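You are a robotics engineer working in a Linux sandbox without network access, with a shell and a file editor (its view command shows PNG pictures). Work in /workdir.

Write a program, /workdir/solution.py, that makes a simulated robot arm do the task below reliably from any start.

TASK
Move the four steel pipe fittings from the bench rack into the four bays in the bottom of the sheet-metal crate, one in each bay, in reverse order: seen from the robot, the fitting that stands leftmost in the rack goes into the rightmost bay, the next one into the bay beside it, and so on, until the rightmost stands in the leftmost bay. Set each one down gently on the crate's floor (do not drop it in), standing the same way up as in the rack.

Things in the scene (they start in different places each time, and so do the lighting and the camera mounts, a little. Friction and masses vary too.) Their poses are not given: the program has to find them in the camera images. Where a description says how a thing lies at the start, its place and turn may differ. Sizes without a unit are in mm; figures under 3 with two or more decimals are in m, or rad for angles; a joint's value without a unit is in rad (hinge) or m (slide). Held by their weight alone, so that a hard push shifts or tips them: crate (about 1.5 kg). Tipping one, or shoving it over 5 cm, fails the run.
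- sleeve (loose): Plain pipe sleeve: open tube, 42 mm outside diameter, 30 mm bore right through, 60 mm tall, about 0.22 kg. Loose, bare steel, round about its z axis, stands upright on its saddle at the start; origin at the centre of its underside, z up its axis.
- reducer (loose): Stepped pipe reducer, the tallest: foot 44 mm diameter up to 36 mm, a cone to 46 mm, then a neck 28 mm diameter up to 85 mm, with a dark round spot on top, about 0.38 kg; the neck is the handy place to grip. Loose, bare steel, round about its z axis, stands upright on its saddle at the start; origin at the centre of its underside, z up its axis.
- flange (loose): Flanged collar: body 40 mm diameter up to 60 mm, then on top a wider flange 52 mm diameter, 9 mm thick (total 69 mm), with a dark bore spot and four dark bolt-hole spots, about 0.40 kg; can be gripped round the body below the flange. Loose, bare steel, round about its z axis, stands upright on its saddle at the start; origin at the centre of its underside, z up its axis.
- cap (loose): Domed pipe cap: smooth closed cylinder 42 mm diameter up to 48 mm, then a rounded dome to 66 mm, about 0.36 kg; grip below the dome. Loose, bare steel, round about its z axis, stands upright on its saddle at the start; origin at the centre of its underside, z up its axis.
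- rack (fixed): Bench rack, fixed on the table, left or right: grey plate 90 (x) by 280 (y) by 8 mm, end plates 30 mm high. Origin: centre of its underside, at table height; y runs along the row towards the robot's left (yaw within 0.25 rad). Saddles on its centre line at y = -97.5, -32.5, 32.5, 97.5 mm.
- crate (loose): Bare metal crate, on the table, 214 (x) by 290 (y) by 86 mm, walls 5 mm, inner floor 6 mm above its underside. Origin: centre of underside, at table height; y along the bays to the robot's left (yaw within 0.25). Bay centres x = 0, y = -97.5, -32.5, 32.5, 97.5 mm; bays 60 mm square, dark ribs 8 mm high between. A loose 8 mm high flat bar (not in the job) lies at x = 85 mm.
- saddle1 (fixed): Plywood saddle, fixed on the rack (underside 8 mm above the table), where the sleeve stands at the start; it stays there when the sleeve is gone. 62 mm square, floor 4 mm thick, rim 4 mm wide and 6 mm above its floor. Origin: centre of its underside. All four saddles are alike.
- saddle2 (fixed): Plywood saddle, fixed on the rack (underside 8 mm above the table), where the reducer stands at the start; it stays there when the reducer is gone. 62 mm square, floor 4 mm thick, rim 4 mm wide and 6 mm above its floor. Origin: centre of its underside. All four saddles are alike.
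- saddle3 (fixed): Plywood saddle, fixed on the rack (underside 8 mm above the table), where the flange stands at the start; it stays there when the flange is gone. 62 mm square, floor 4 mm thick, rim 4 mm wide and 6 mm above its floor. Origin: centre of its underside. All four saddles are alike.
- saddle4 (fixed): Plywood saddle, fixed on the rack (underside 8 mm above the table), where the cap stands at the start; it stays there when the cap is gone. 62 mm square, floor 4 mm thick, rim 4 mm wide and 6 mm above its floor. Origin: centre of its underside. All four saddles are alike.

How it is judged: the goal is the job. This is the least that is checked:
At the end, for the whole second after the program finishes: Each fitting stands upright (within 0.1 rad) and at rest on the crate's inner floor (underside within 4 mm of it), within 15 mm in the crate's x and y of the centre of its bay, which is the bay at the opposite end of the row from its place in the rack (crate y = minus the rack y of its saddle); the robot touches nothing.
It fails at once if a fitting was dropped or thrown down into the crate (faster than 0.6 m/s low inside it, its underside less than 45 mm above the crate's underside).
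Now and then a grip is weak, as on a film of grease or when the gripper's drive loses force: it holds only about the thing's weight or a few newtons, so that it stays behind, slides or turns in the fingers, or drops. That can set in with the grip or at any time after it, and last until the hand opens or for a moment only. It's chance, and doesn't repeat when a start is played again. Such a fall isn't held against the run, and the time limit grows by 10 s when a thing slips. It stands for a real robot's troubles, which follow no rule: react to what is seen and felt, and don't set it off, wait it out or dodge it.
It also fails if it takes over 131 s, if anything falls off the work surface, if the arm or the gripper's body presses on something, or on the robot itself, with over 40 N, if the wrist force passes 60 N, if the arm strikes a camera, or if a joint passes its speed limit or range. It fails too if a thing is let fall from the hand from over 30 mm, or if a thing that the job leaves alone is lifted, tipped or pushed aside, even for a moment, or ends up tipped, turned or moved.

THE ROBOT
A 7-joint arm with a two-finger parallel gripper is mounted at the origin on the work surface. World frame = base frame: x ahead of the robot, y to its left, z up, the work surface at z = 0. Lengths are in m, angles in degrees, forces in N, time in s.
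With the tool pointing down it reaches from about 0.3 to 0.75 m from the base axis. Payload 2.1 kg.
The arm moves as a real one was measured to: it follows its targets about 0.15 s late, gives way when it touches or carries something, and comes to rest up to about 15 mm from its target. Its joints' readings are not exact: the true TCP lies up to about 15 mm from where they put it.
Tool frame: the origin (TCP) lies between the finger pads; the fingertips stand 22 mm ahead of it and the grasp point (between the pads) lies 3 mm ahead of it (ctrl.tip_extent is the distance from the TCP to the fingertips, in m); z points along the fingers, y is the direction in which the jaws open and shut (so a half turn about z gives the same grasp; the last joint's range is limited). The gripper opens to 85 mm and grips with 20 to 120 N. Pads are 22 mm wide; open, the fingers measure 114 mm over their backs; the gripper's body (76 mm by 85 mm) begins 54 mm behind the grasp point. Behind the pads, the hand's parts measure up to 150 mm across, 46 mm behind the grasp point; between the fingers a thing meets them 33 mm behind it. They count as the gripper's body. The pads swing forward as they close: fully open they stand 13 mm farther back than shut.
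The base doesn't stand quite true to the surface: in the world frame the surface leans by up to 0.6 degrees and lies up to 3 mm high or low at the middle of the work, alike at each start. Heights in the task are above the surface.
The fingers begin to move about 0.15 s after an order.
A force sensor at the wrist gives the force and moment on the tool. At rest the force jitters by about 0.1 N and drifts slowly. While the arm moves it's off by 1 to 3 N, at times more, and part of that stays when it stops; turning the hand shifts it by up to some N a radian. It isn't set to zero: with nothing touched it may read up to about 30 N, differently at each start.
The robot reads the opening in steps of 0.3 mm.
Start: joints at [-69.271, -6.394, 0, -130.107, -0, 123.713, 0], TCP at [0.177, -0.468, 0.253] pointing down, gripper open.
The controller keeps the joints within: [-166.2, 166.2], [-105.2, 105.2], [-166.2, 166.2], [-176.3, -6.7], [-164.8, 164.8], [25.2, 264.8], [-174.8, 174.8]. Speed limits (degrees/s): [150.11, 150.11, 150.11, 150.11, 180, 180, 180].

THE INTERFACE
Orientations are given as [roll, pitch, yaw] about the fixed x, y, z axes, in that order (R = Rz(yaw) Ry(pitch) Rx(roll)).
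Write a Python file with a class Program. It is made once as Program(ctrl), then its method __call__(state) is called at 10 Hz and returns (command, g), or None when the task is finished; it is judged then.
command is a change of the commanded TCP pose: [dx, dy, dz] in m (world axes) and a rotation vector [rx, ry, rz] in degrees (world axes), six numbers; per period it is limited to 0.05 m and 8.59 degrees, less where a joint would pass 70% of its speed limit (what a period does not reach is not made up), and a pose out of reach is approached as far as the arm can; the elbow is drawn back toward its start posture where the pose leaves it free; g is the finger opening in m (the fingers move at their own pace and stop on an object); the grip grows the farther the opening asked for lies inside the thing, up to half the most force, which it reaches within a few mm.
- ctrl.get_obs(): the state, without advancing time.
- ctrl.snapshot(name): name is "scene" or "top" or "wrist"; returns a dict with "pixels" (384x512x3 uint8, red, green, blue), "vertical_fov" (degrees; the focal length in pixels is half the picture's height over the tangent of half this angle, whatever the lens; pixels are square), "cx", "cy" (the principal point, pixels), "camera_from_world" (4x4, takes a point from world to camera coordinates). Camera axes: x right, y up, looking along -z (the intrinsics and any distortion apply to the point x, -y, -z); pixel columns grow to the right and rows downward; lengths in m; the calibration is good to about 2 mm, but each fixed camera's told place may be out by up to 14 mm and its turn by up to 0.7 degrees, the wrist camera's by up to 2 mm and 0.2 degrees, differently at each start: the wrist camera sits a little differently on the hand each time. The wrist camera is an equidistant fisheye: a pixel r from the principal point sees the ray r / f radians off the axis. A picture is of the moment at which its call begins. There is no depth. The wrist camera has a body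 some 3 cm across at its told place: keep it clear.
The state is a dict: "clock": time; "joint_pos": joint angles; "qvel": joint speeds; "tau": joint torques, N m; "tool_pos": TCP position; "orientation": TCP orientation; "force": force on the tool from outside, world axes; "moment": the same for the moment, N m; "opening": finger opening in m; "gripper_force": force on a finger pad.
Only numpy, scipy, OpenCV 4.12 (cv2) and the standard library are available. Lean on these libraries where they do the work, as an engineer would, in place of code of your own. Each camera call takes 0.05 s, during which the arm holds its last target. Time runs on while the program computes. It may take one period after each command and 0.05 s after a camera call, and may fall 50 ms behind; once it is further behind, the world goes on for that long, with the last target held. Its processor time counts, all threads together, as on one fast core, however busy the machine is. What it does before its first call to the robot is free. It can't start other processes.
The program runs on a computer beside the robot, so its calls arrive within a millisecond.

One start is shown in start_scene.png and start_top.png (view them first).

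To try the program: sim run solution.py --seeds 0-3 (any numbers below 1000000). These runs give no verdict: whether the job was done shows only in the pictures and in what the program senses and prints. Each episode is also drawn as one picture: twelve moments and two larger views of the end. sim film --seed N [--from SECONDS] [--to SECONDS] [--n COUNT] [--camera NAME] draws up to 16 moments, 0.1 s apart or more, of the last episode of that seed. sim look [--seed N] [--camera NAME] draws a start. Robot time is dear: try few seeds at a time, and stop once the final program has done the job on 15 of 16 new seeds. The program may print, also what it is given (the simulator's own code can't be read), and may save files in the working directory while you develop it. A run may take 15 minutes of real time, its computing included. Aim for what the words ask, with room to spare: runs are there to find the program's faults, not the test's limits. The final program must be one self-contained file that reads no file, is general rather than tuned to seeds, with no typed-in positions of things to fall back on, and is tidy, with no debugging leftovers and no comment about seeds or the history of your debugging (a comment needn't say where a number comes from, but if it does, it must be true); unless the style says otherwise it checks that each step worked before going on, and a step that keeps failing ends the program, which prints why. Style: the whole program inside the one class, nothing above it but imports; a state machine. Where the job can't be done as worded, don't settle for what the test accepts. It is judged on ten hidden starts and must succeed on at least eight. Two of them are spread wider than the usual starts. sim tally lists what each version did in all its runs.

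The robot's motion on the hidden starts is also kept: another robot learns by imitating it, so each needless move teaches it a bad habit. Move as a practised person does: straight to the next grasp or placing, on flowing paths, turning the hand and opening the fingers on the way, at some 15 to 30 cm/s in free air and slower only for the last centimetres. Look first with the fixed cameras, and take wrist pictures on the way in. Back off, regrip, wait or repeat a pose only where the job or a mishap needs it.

```bash
cd /workdir; ls -la; sim --help; python3 -c "import cv2, scipy, numpy; print(cv2.__version__, scipy.__version__, numpy.__version__)"; nproc
```

View /workdir/start_scene.png

View /workdir/start_top.png

```text
total 560
drwxr-xr-x  3 agent agent   4096 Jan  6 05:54 .
drwxr-xr-x 23 root  root    4096 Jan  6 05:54 ..
drwxr-xr-x  2 agent agent   4096 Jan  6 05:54 pics
-rw-r--r--  1 agent agent 278294 Jan  1  1970 start_scene.png
-rw-r--r--  1 agent agent 279924 Jan  1  1970 start_top.png
usage: sim [-h] {run,look,film,tally} ...

positional arguments:
  {run,look,film,tally}

options:
  -h, --help            show this help message and exit
4.12.0 1.16.1 2.3.5
4
```

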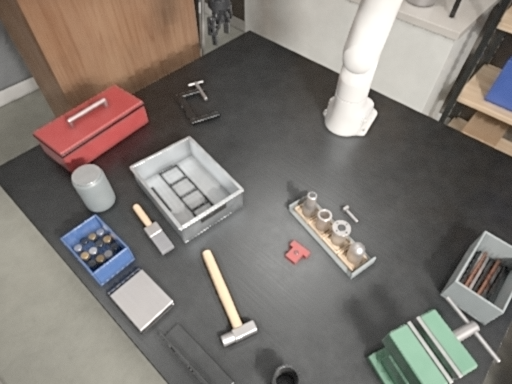

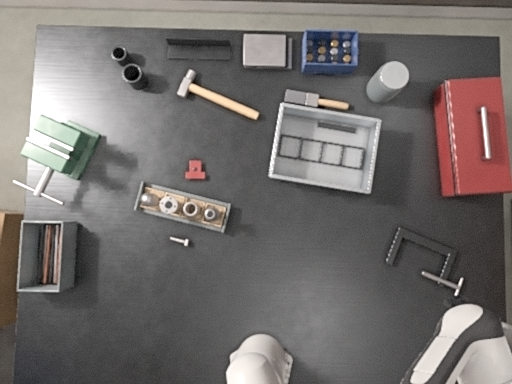

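```bash
cd /workdir; for c in run look film tally; do sim $c --help; done; ls pics; sim look --seed 1; sim look --seed 1 --camera wrist; ls pics
```

```text
usage: sim run [-h] [--seeds SEEDS] [--film] program

positional arguments:
  program

options:
  -h, --help     show this help message and exit
  --seeds SEEDS
  --film
usage: sim look [-h] [--seed SEED] [--camera CAMERA]

options:
  -h, --help       show this help message and exit
  --seed SEED
  --camera CAMERA
usage: sim film [-h] [--seed SEED] [--from START] [--to STOP] [--n N]
                [--camera CAMERA]

options:
  -h, --help       show this help message and exit
  --seed SEED
  --from START
  --to STOP
  --n N
  --camera CAMERA
usage: sim tally [-h] [program]

positional arguments:
  program

options:
  -h, --help  show this help message and exit
picture: /workdir/pics/look_1.png
picture: /workdir/pics/look_2.png
look_1.png
look_2.png
```

View /workdir/pics/look_1.png

View /workdir/pics/look_2.png

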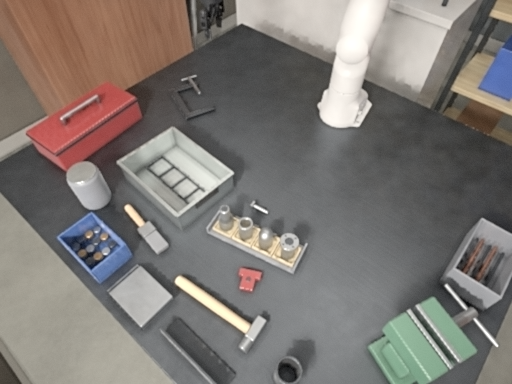

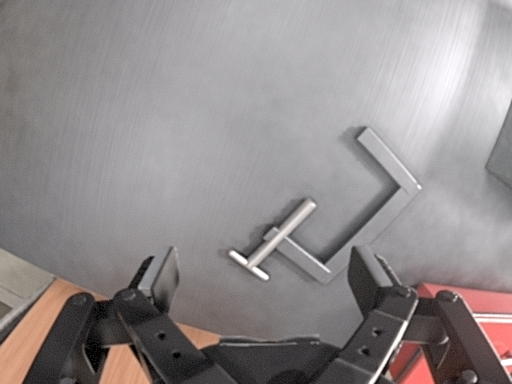

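```bash
cd /workdir; mkdir -p data; cat > probe0.py <<'E'
import numpy as np, pickle, os, glob
class Program:
    def __init__(s, ctrl):
        s.c=ctrl
    def __call__(s, st):
        d={n:s.c.snapshot(n) for n in ("top","scene","wrist")}
        d['st']=st
        k=len(glob.glob('/workdir/data/start_*.pkl'))
        pickle.dump(d,open('/workdir/data/start_%03d.pkl'%k,'wb'))
        if k==0:
            np.set_printoptions(precision=4,suppress=True)
            print(st, s.c.tip_extent, [a for a in dir(s.c) if a[0]!='_'])
            for n in ("top","scene","wrist"): print(n,{a:b for a,b in d[n].items() if a!='pixels'})
        print(k)
        return None
E
time sim run probe0.py --seeds 0-1; ls data pics
```

```text
seed 0: ran (1.45 s)
  peaks (forces smoothed over 0.04 s; joint_speed as a share of its limit): {'wrist_N': 0.07, 'joint_speed': 0.0}
  printed:
    1
seed 1: ran (1.45 s)
  peaks (forces smoothed over 0.04 s; joint_speed as a share of its limit): {'wrist_N': 0.07, 'joint_speed': 0.0}
  printed:
    {'clock': 0.0, 'joint_pos': array([ -69.2706,   -6.0752,    0.    , -130.0666,    0.    ,  123.722 ,
             -0.0001]), 'qvel': array([-0.0483,  0.0035,  0.0448,  0.0483,  0.0325,  0.0471,  0.0363]), 'tau': array([  0.1517, -27.9635,   0.1368,  23.6652,   0.711 ,   2.5947,
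            -0.0446]), 'tool_pos': array([ 0.1769, -0.4675,  0.2509]), 'orientation': array([-180.    ,    0.2694,  -69.2705]), 'force': array([ 0.6921, -4.6829, -2.0891]), 'moment': array([ 0.0127, -0.0095,  0.0086]), 'gripper_force': 0.0, 'opening': 0.085428} 0.022 ['PlanningError', 'get_obs', 'snapshot', 'tip_extent']
    top {'vertical_fov': 53.31628678633353, 'cx': 255.02847166409475, 'cy': 189.89570530092686, 'camera_from_world': array([[-0.0199, -0.9998, -0.0091,  0.0405],
           [ 0.9961, -0.0206,  0.0863, -0.5134],
           [-0.0864, -0.0073,  0.9962, -1.1562],
           [ 0.    ,  0.    ,  0.    ,  1.    ]])}
    scene {'vertical_fov': 56.613240745819475, 'cx': 258.17482231082545, 'cy': 192.9770810284902, 'camera_from_world': array([[-0.6531,  0.7571,  0.0136,  0.312 ],
           [-0.5998, -0.5282,  0.601 ,  0.3121],
           [ 0.4622,  0.3844,  0.7991, -1.3721],
           [ 0.    ,  0.    ,  0.    ,  1.    ]])}
    wrist {'vertical_fov': 63.55628979335785, 'cx': 254.92959010233267, 'cy': 188.0689664804558, 'camera_from_world': array([[ 0.935 ,  0.3547, -0.0007,  0.0057],
           [-0.3377,  0.8896, -0.3075,  0.514 ],
           [-0.1085,  0.2877,  0.9515, -0.2246],
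           [ 0.    ,  0.    ,  0.    ,  1.    ]])}
    0
2 run
data:
start_000.pkl
start_001.pkl

pics:
look_1.png
look_2.png

real	0m10.294s
user	0m0.060s
sys	0m0.021s
```

```bash
cd /workdir; time sim run probe0.py --seeds 2-15 | grep -v peaks | tr '\n' ' '; cat > v.py <<'E'
import pickle,glob,cv2,numpy as np
from scipy.spatial.transform import Rotation as R
np.set_printoptions(precision=4,suppress=True)
fs=sorted(glob.glob('data/start_*.pkl'))
D=[pickle.load(open(f,'rb')) for f in fs]
for n in ('top','scene'):
    im=np.vstack([np.hstack([d[n]['pixels'] for d in D[r*4:r*4+4]]) for r in range(4)])
    cv2.imwrite(f'pics/all_{n}.png',im[...,::-1])
for d in D:
    T=np.eye(4);T[:3,:3]=R.from_euler('xyz',d['st']['orientation'],degrees=True).as_matrix();T[:3,3]=d['st']['tool_pos']
    C=np.linalg.inv(T)@np.linalg.inv(d['wrist']['camera_from_world'])
    print(C[:3,3],R.from_matrix(C[:3,:3]).as_euler('xyz',degrees=True),d['wrist']['vertical_fov'],d['st']['tool_pos'],np.linalg.inv(d['top']['camera_from_world'])[:3,3])
print(C)
E
python3 v.py
```

```text
seed 2: ran (1.45 s)   printed:     2 seed 3: ran (1.45 s)   printed:     3 seed 4: ran (1.45 s)   printed:     5 seed 5: ran (1.45 s)   printed:     4 seed 6: ran (1.45 s)   printed:     8 seed 7: ran (1.45 s)   printed:     7 seed 8: ran (1.45 s)   printed:     6 seed 9: ran (1.45 s)   printed:     9 seed 10: ran (1.45 s)   printed:     11 seed 11: ran (1.45 s)   printed:     10 seed 12: ran (1.45 s)   printed:     12 seed 13: ran (1.45 s)   printed:     13 seed 14: ran (1.45 s)   printed:     14 seed 15: ran (1.45 s)   printed:     15 14 run [-0.0805  0.0051 -0.1205] [161.822   -0.0379 -90.0462] 63.55628979335785 [ 0.1769 -0.4675  0.2509] [0.4122 0.0214 1.1965]
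[-0.0805  0.0051 -0.1205] [161.8219  -0.0378 -90.0465] 63.55628979335785 [ 0.1769 -0.4675  0.2509] [0.4395 0.0078 1.1815]
[-0.0805  0.0051 -0.1205] [161.8223  -0.0377 -90.0459] 63.55628979335785 [ 0.1769 -0.4675  0.2509] [0.4308 0.0345 1.2106]
[-0.0805  0.0051 -0.1205] [161.8221  -0.0381 -90.0465] 63.55628979335785 [ 0.1769 -0.4675  0.2509] [0.4429 0.0182 1.2097]
[-0.0805  0.0051 -0.1205] [161.8217  -0.0379 -90.0459] 63.55628979335785 [ 0.1769 -0.4675  0.2509] [0.4263 0.0307 1.1863]
[-0.0805  0.0051 -0.1205] [161.8222  -0.0379 -90.0459] 63.55628979335785 [ 0.1769 -0.4675  0.2509] [0.4149 0.0072 1.1963]
[-0.0805  0.0051 -0.1205] [161.8225  -0.0381 -90.0468] 63.55628979335785 [ 0.1769 -0.4675  0.2509] [0.4482 0.0235 1.1987]
[-0.0804  0.0051 -0.1205] [161.8215  -0.0379 -90.0464] 63.55628979335785 [ 0.1769 -0.4675  0.2509] [0.4069 0.0078 1.1826]
[-0.0805  0.0051 -0.1205] [161.8224  -0.0377 -90.0463] 63.55628979335785 [ 0.1769 -0.4675  0.2509] [0.45   0.0067 1.1942]
[-0.0805  0.0051 -0.1205] [161.8227  -0.0377 -90.0457] 63.55628979335785 [ 0.1769 -0.4675  0.2509] [0.4319 0.0226 1.2049]
[-0.0805  0.0051 -0.1205] [161.8219  -0.038  -90.0463] 63.55628979335785 [ 0.1769 -0.4675  0.2509] [0.4191 0.0105 1.2102]
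[-0.0805  0.0051 -0.1205] [161.8218  -0.038  -90.0462] 63.55628979335785 [ 0.1769 -0.4675  0.2509] [0.4539 0.0043 1.208 ]
[-0.0805  0.0051 -0.1205] [161.822   -0.038  -90.0466] 63.55628979335785 [ 0.1769 -0.4675  0.2509] [0.4317 0.0264 1.1901]
[-0.0805  0.0051 -0.1205] [161.8222  -0.0379 -90.0461] 63.55628979335785 [ 0.1769 -0.4675  0.2509] [0.4507 0.0187 1.2093]
[-0.0805  0.0051 -0.1205] [161.822   -0.0384 -90.0472] 63.55628979335785 [ 0.1769 -0.4675  0.2509] [0.4464 0.0254 1.1978]
[-0.0805  0.0051 -0.1205] [161.8222  -0.0379 -90.0466] 63.55628979335785 [ 0.1769 -0.4675  0.2509] [0.4283 0.0217 1.2076]
[[-0.0008 -0.9501 -0.312  -0.0805]
 [-1.      0.001  -0.0004  0.0051]
 [ 0.0007  0.312  -0.9501 -0.1205]
 [ 0.      0.      0.      1.    ]]

real	0m43.250s
user	0m0.097s
sys	0m0.008s
```

View /workdir/pics/all_top.png

View /workdir/pics/all_scene.png

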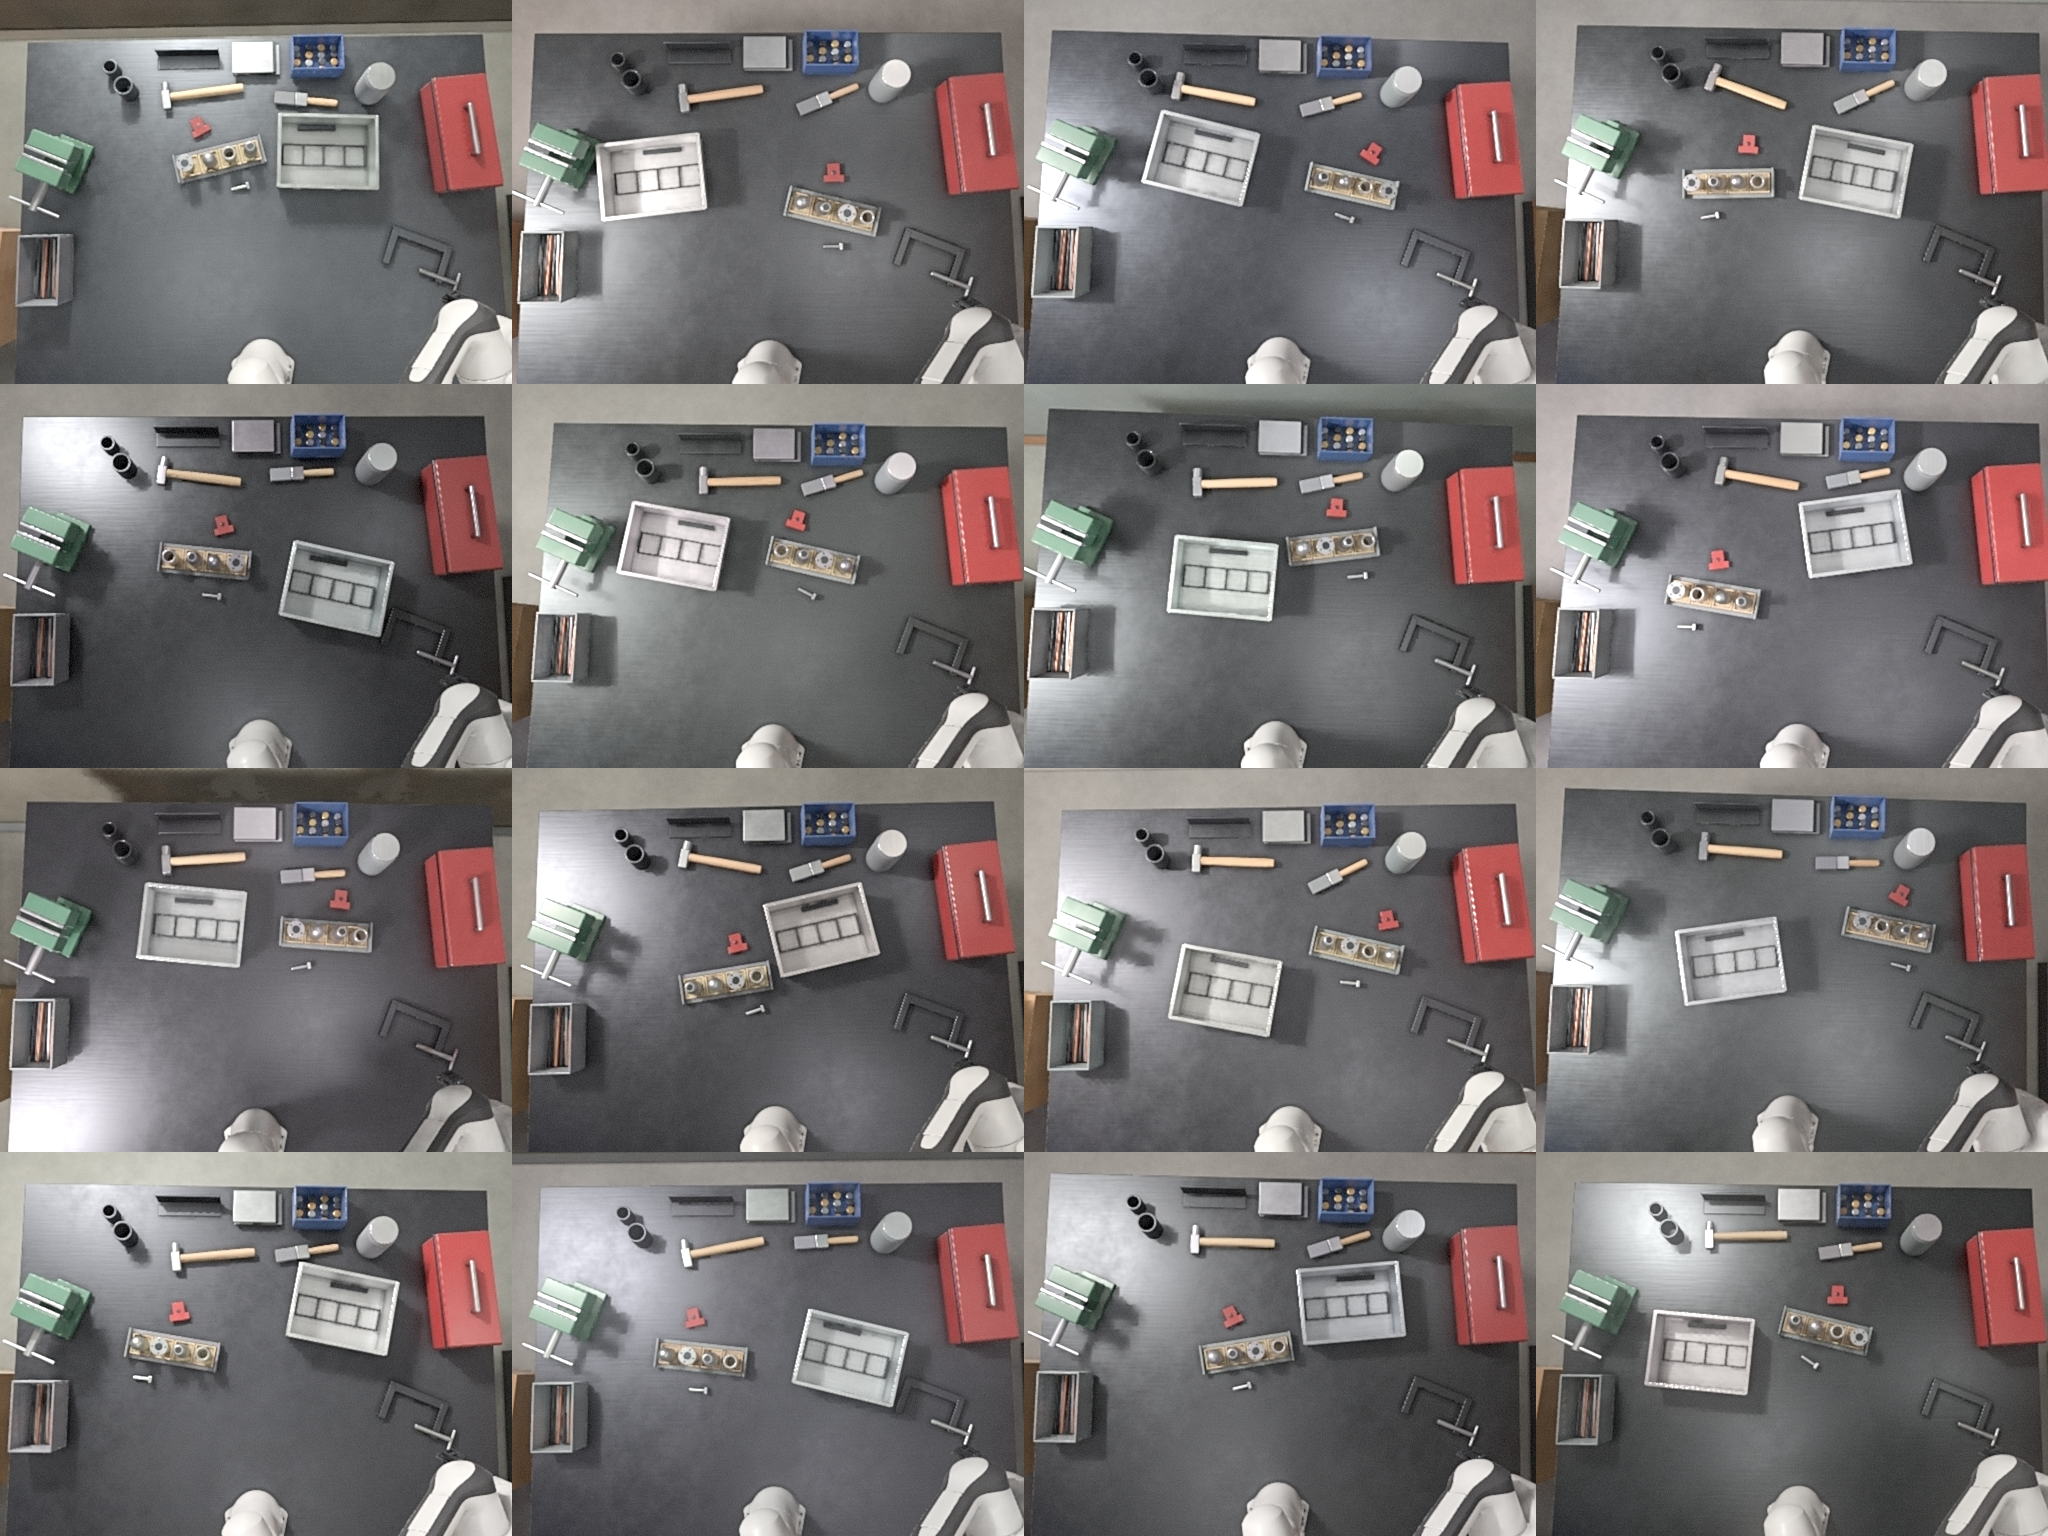

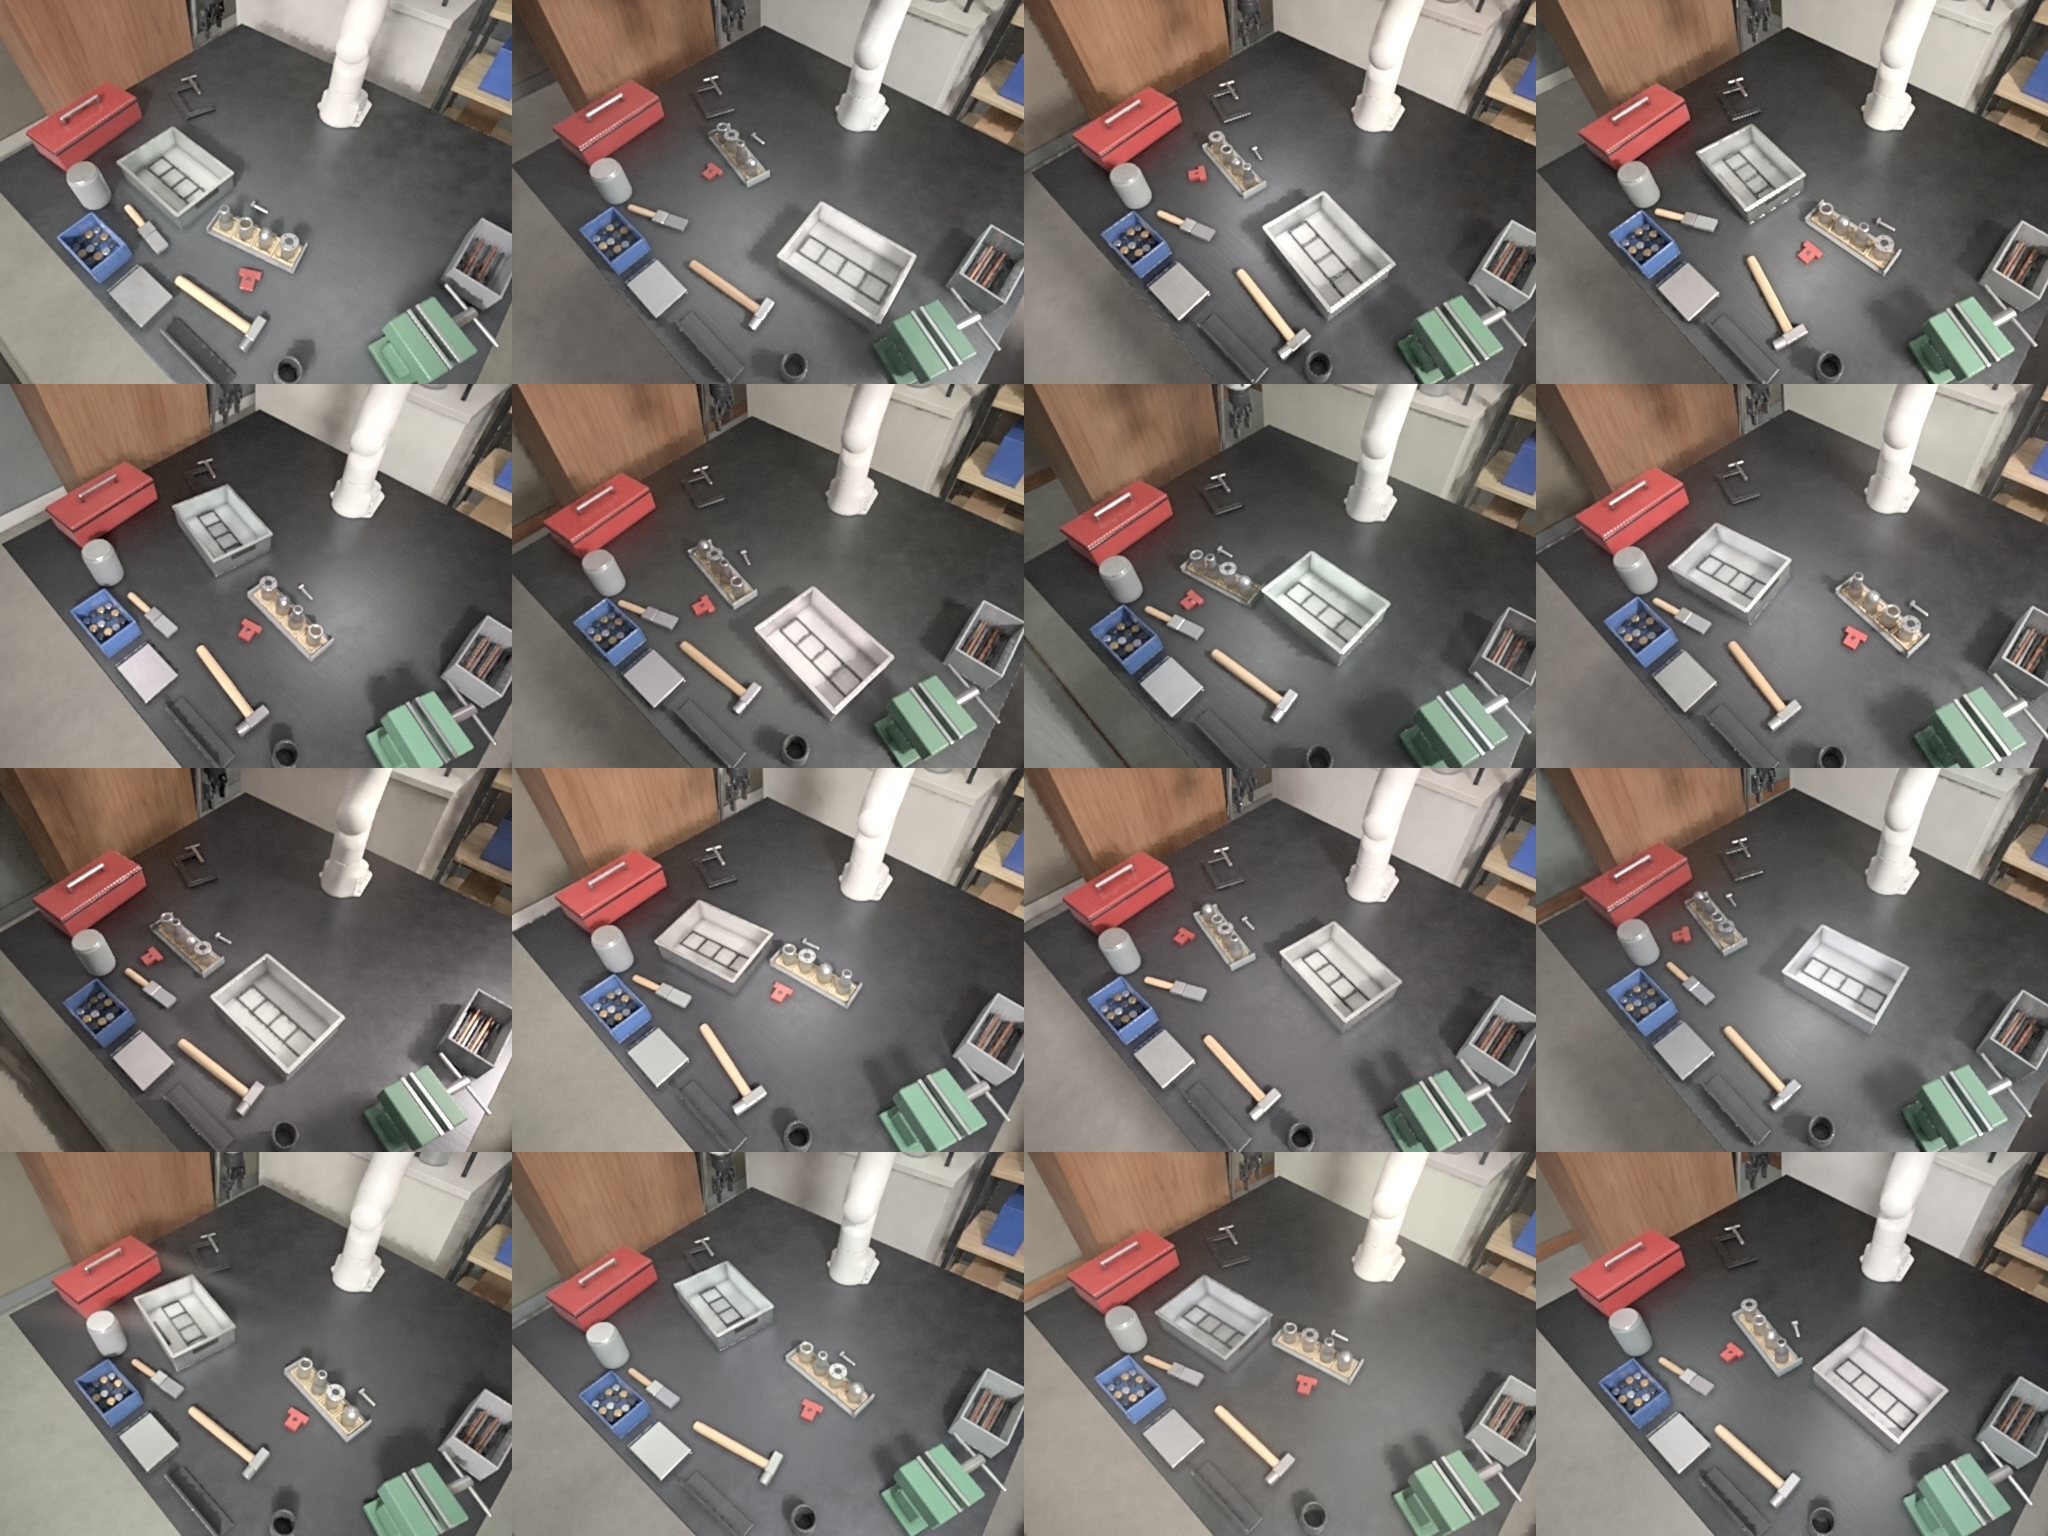

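```bash
cd /workdir; cat > coarse.py <<'E'
import pickle,glob,cv2,numpy as np,time
def proj(s,P,fish=False):
    T=s['camera_from_world'];q=P@T[:3,:3].T+T[:3,3]
    f=192/np.tan(np.radians(s['vertical_fov'])/2)
    x,y,z=q[...,0],-q[...,1],-q[...,2]
    if fish:
        r=np.hypot(x,y)+1e-12;k=np.arctan2(r,z)/r
    else:k=1/z
    return np.stack([s['cx']+f*k*x,s['cy']+f*k*y],-1)
S=.0025
xs=np.arange(.15,.9,S);ys=np.arange(-.6,.6,S)
def rect(s,z):
    X,Y=np.meshgrid(xs,ys,indexing='ij');uv=proj(s,np.stack([X,Y,0*X+z],-1)).astype(np.float32)
    return cv2.remap(s['pixels'],uv,None,cv2.INTER_LINEAR)
def match(F,fn,hx,hy):
    X,Y=np.meshgrid(np.arange(-hx,hx+1)*S,np.arange(-hy,hy+1)*S,indexing='ij');best=(-1,)
    for a in np.arange(-.42,.43,.035):
        c,s=np.cos(a),np.sin(a);t=cv2.GaussianBlur(fn(c*X+s*Y,-s*X+c*Y).astype(np.float32),(0,0),1)
        m=cv2.matchTemplate(F,t,cv2.TM_CCOEFF_NORMED);_,v,_,l=cv2.minMaxLoc(m)
        if v>best[0]:best=(v,xs[l[1]+hx],ys[l[0]+hy],a)
    return best
def ladder(x,y):
    return (abs(x)<.035)&(abs(y)<.1325)&((abs(x)>.03)|(abs((y+.0325)%.065-.0325)<.0025))
def sad(x,y):
    return (abs(x)<.031)&(abs(y)<.1285)&(np.hypot(x,y%.065-.0325)>.022)
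def find(s):
    im=rect(s,.014).astype(np.float32);g=im.mean(2)
    cl=cv2.morphologyEx(g,cv2.MORPH_CLOSE,np.ones((5,5)))
    dark=cv2.GaussianBlur(cl-g,(0,0),.8)
    wood=np.clip((np.minimum(im[...,0],im[...,1]*1.15)-im[...,2])/(g+20)-.08,0,.25)*(im[...,1]>im[...,2]+.3*(im[...,0]-im[...,2]))
    return match(dark,ladder,30,60),match(wood.astype(np.float32),sad,32,62),im,dark,wood
if __name__=='__main__':
  out=[]
  for f in sorted(glob.glob('data/start_*.pkl')):
    d=pickle.load(open(f,'rb'));t=time.time();c,r,im,dark,wood=find(d['top']);print(np.round(c,3),np.round(r,3),time.time()-t)
    o=[]
    for n in('top','scene'):
      u=proj(d[n],np.array([r[1],r[2],.04])).astype(int)
      o.append(cv2.resize(d[n]['pixels'][u[1]-40:u[1]+40,u[0]-60:u[0]+60],None,fx=4,fy=4,interpolation=cv2.INTER_CUBIC))
    out.append(np.hstack(o))
  cv2.imwrite('pics/z.png',np.vstack([np.hstack(out[i*2:i*2+2]) for i in range(4)])[...,::-1])
E
python3 coarse.py
```

View /workdir/pics/z.png

```text
[ 0.847  0.62  -0.185 -0.035] [ 1.     0.673  0.385 -0.28 ] 0.3101773262023926
[0.883 0.568 0.34  0.105] [ 0.768  0.463 -0.193 -0.245] 0.3074758052825928
[ 0.893  0.62   0.242 -0.21 ] [ 1.     0.695 -0.14  -0.42 ] 0.30578041076660156
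[ 0.909  0.56  -0.165 -0.175] [ 1.     0.69   0.367 -0.35 ] 0.25565314292907715
[ 0.919  0.46  -0.225 -0.245] [ 1.     0.705  0.24  -0.42 ] 0.18328404426574707
[ 0.881  0.598  0.302 -0.175] [ 0.757  0.568 -0.113 -0.21 ] 0.18168091773986816
[ 0.929  0.503  0.157 -0.07 ] [ 0.725  0.613 -0.175  0.14 ] 0.2484433650970459
[ 0.921  0.638 -0.153  0.175] [ 1.     0.718  0.372 -0.315] 0.27027392387390137
[ 0.911  0.615  0.187 -0.07 ] [ 1.     0.725  0.065 -0.42 ] 0.29158782958984375
[ 0.927  0.613 -0.145  0.21 ] [ 1.     0.713  0.145 -0.42 ] 0.3004794120788574
[ 0.9    0.413  0.185 -0.175] [ 0.917  0.668  0.067 -0.28 ] 0.3057408332824707
[0.873 0.485 0.18  0.175] [ 0.719  0.595 -0.303 -0.175] 0.31377720832824707
[ 0.931  0.615 -0.24  -0.21 ] [ 1.     0.658  0.352 -0.42 ] 0.3052210807800293
[ 0.916  0.475 -0.218 -0.245] [ 1.     0.783  0.432 -0.42 ] 0.32102036476135254
Traceback (most recent call last):
  File "/workdir/coarse.py", line 40, in <module>
    out.append(np.hstack(o))
               ~~~~~~~~~^^^
ValueError: all the input array dimensions except for the concatenation axis must match exactly, but along dimension 0, the array at index 0 has size 320 and the array at index 1 has size 292
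```

```text
The path /workdir/pics/z.png does not exist. Please provide a valid path.
```

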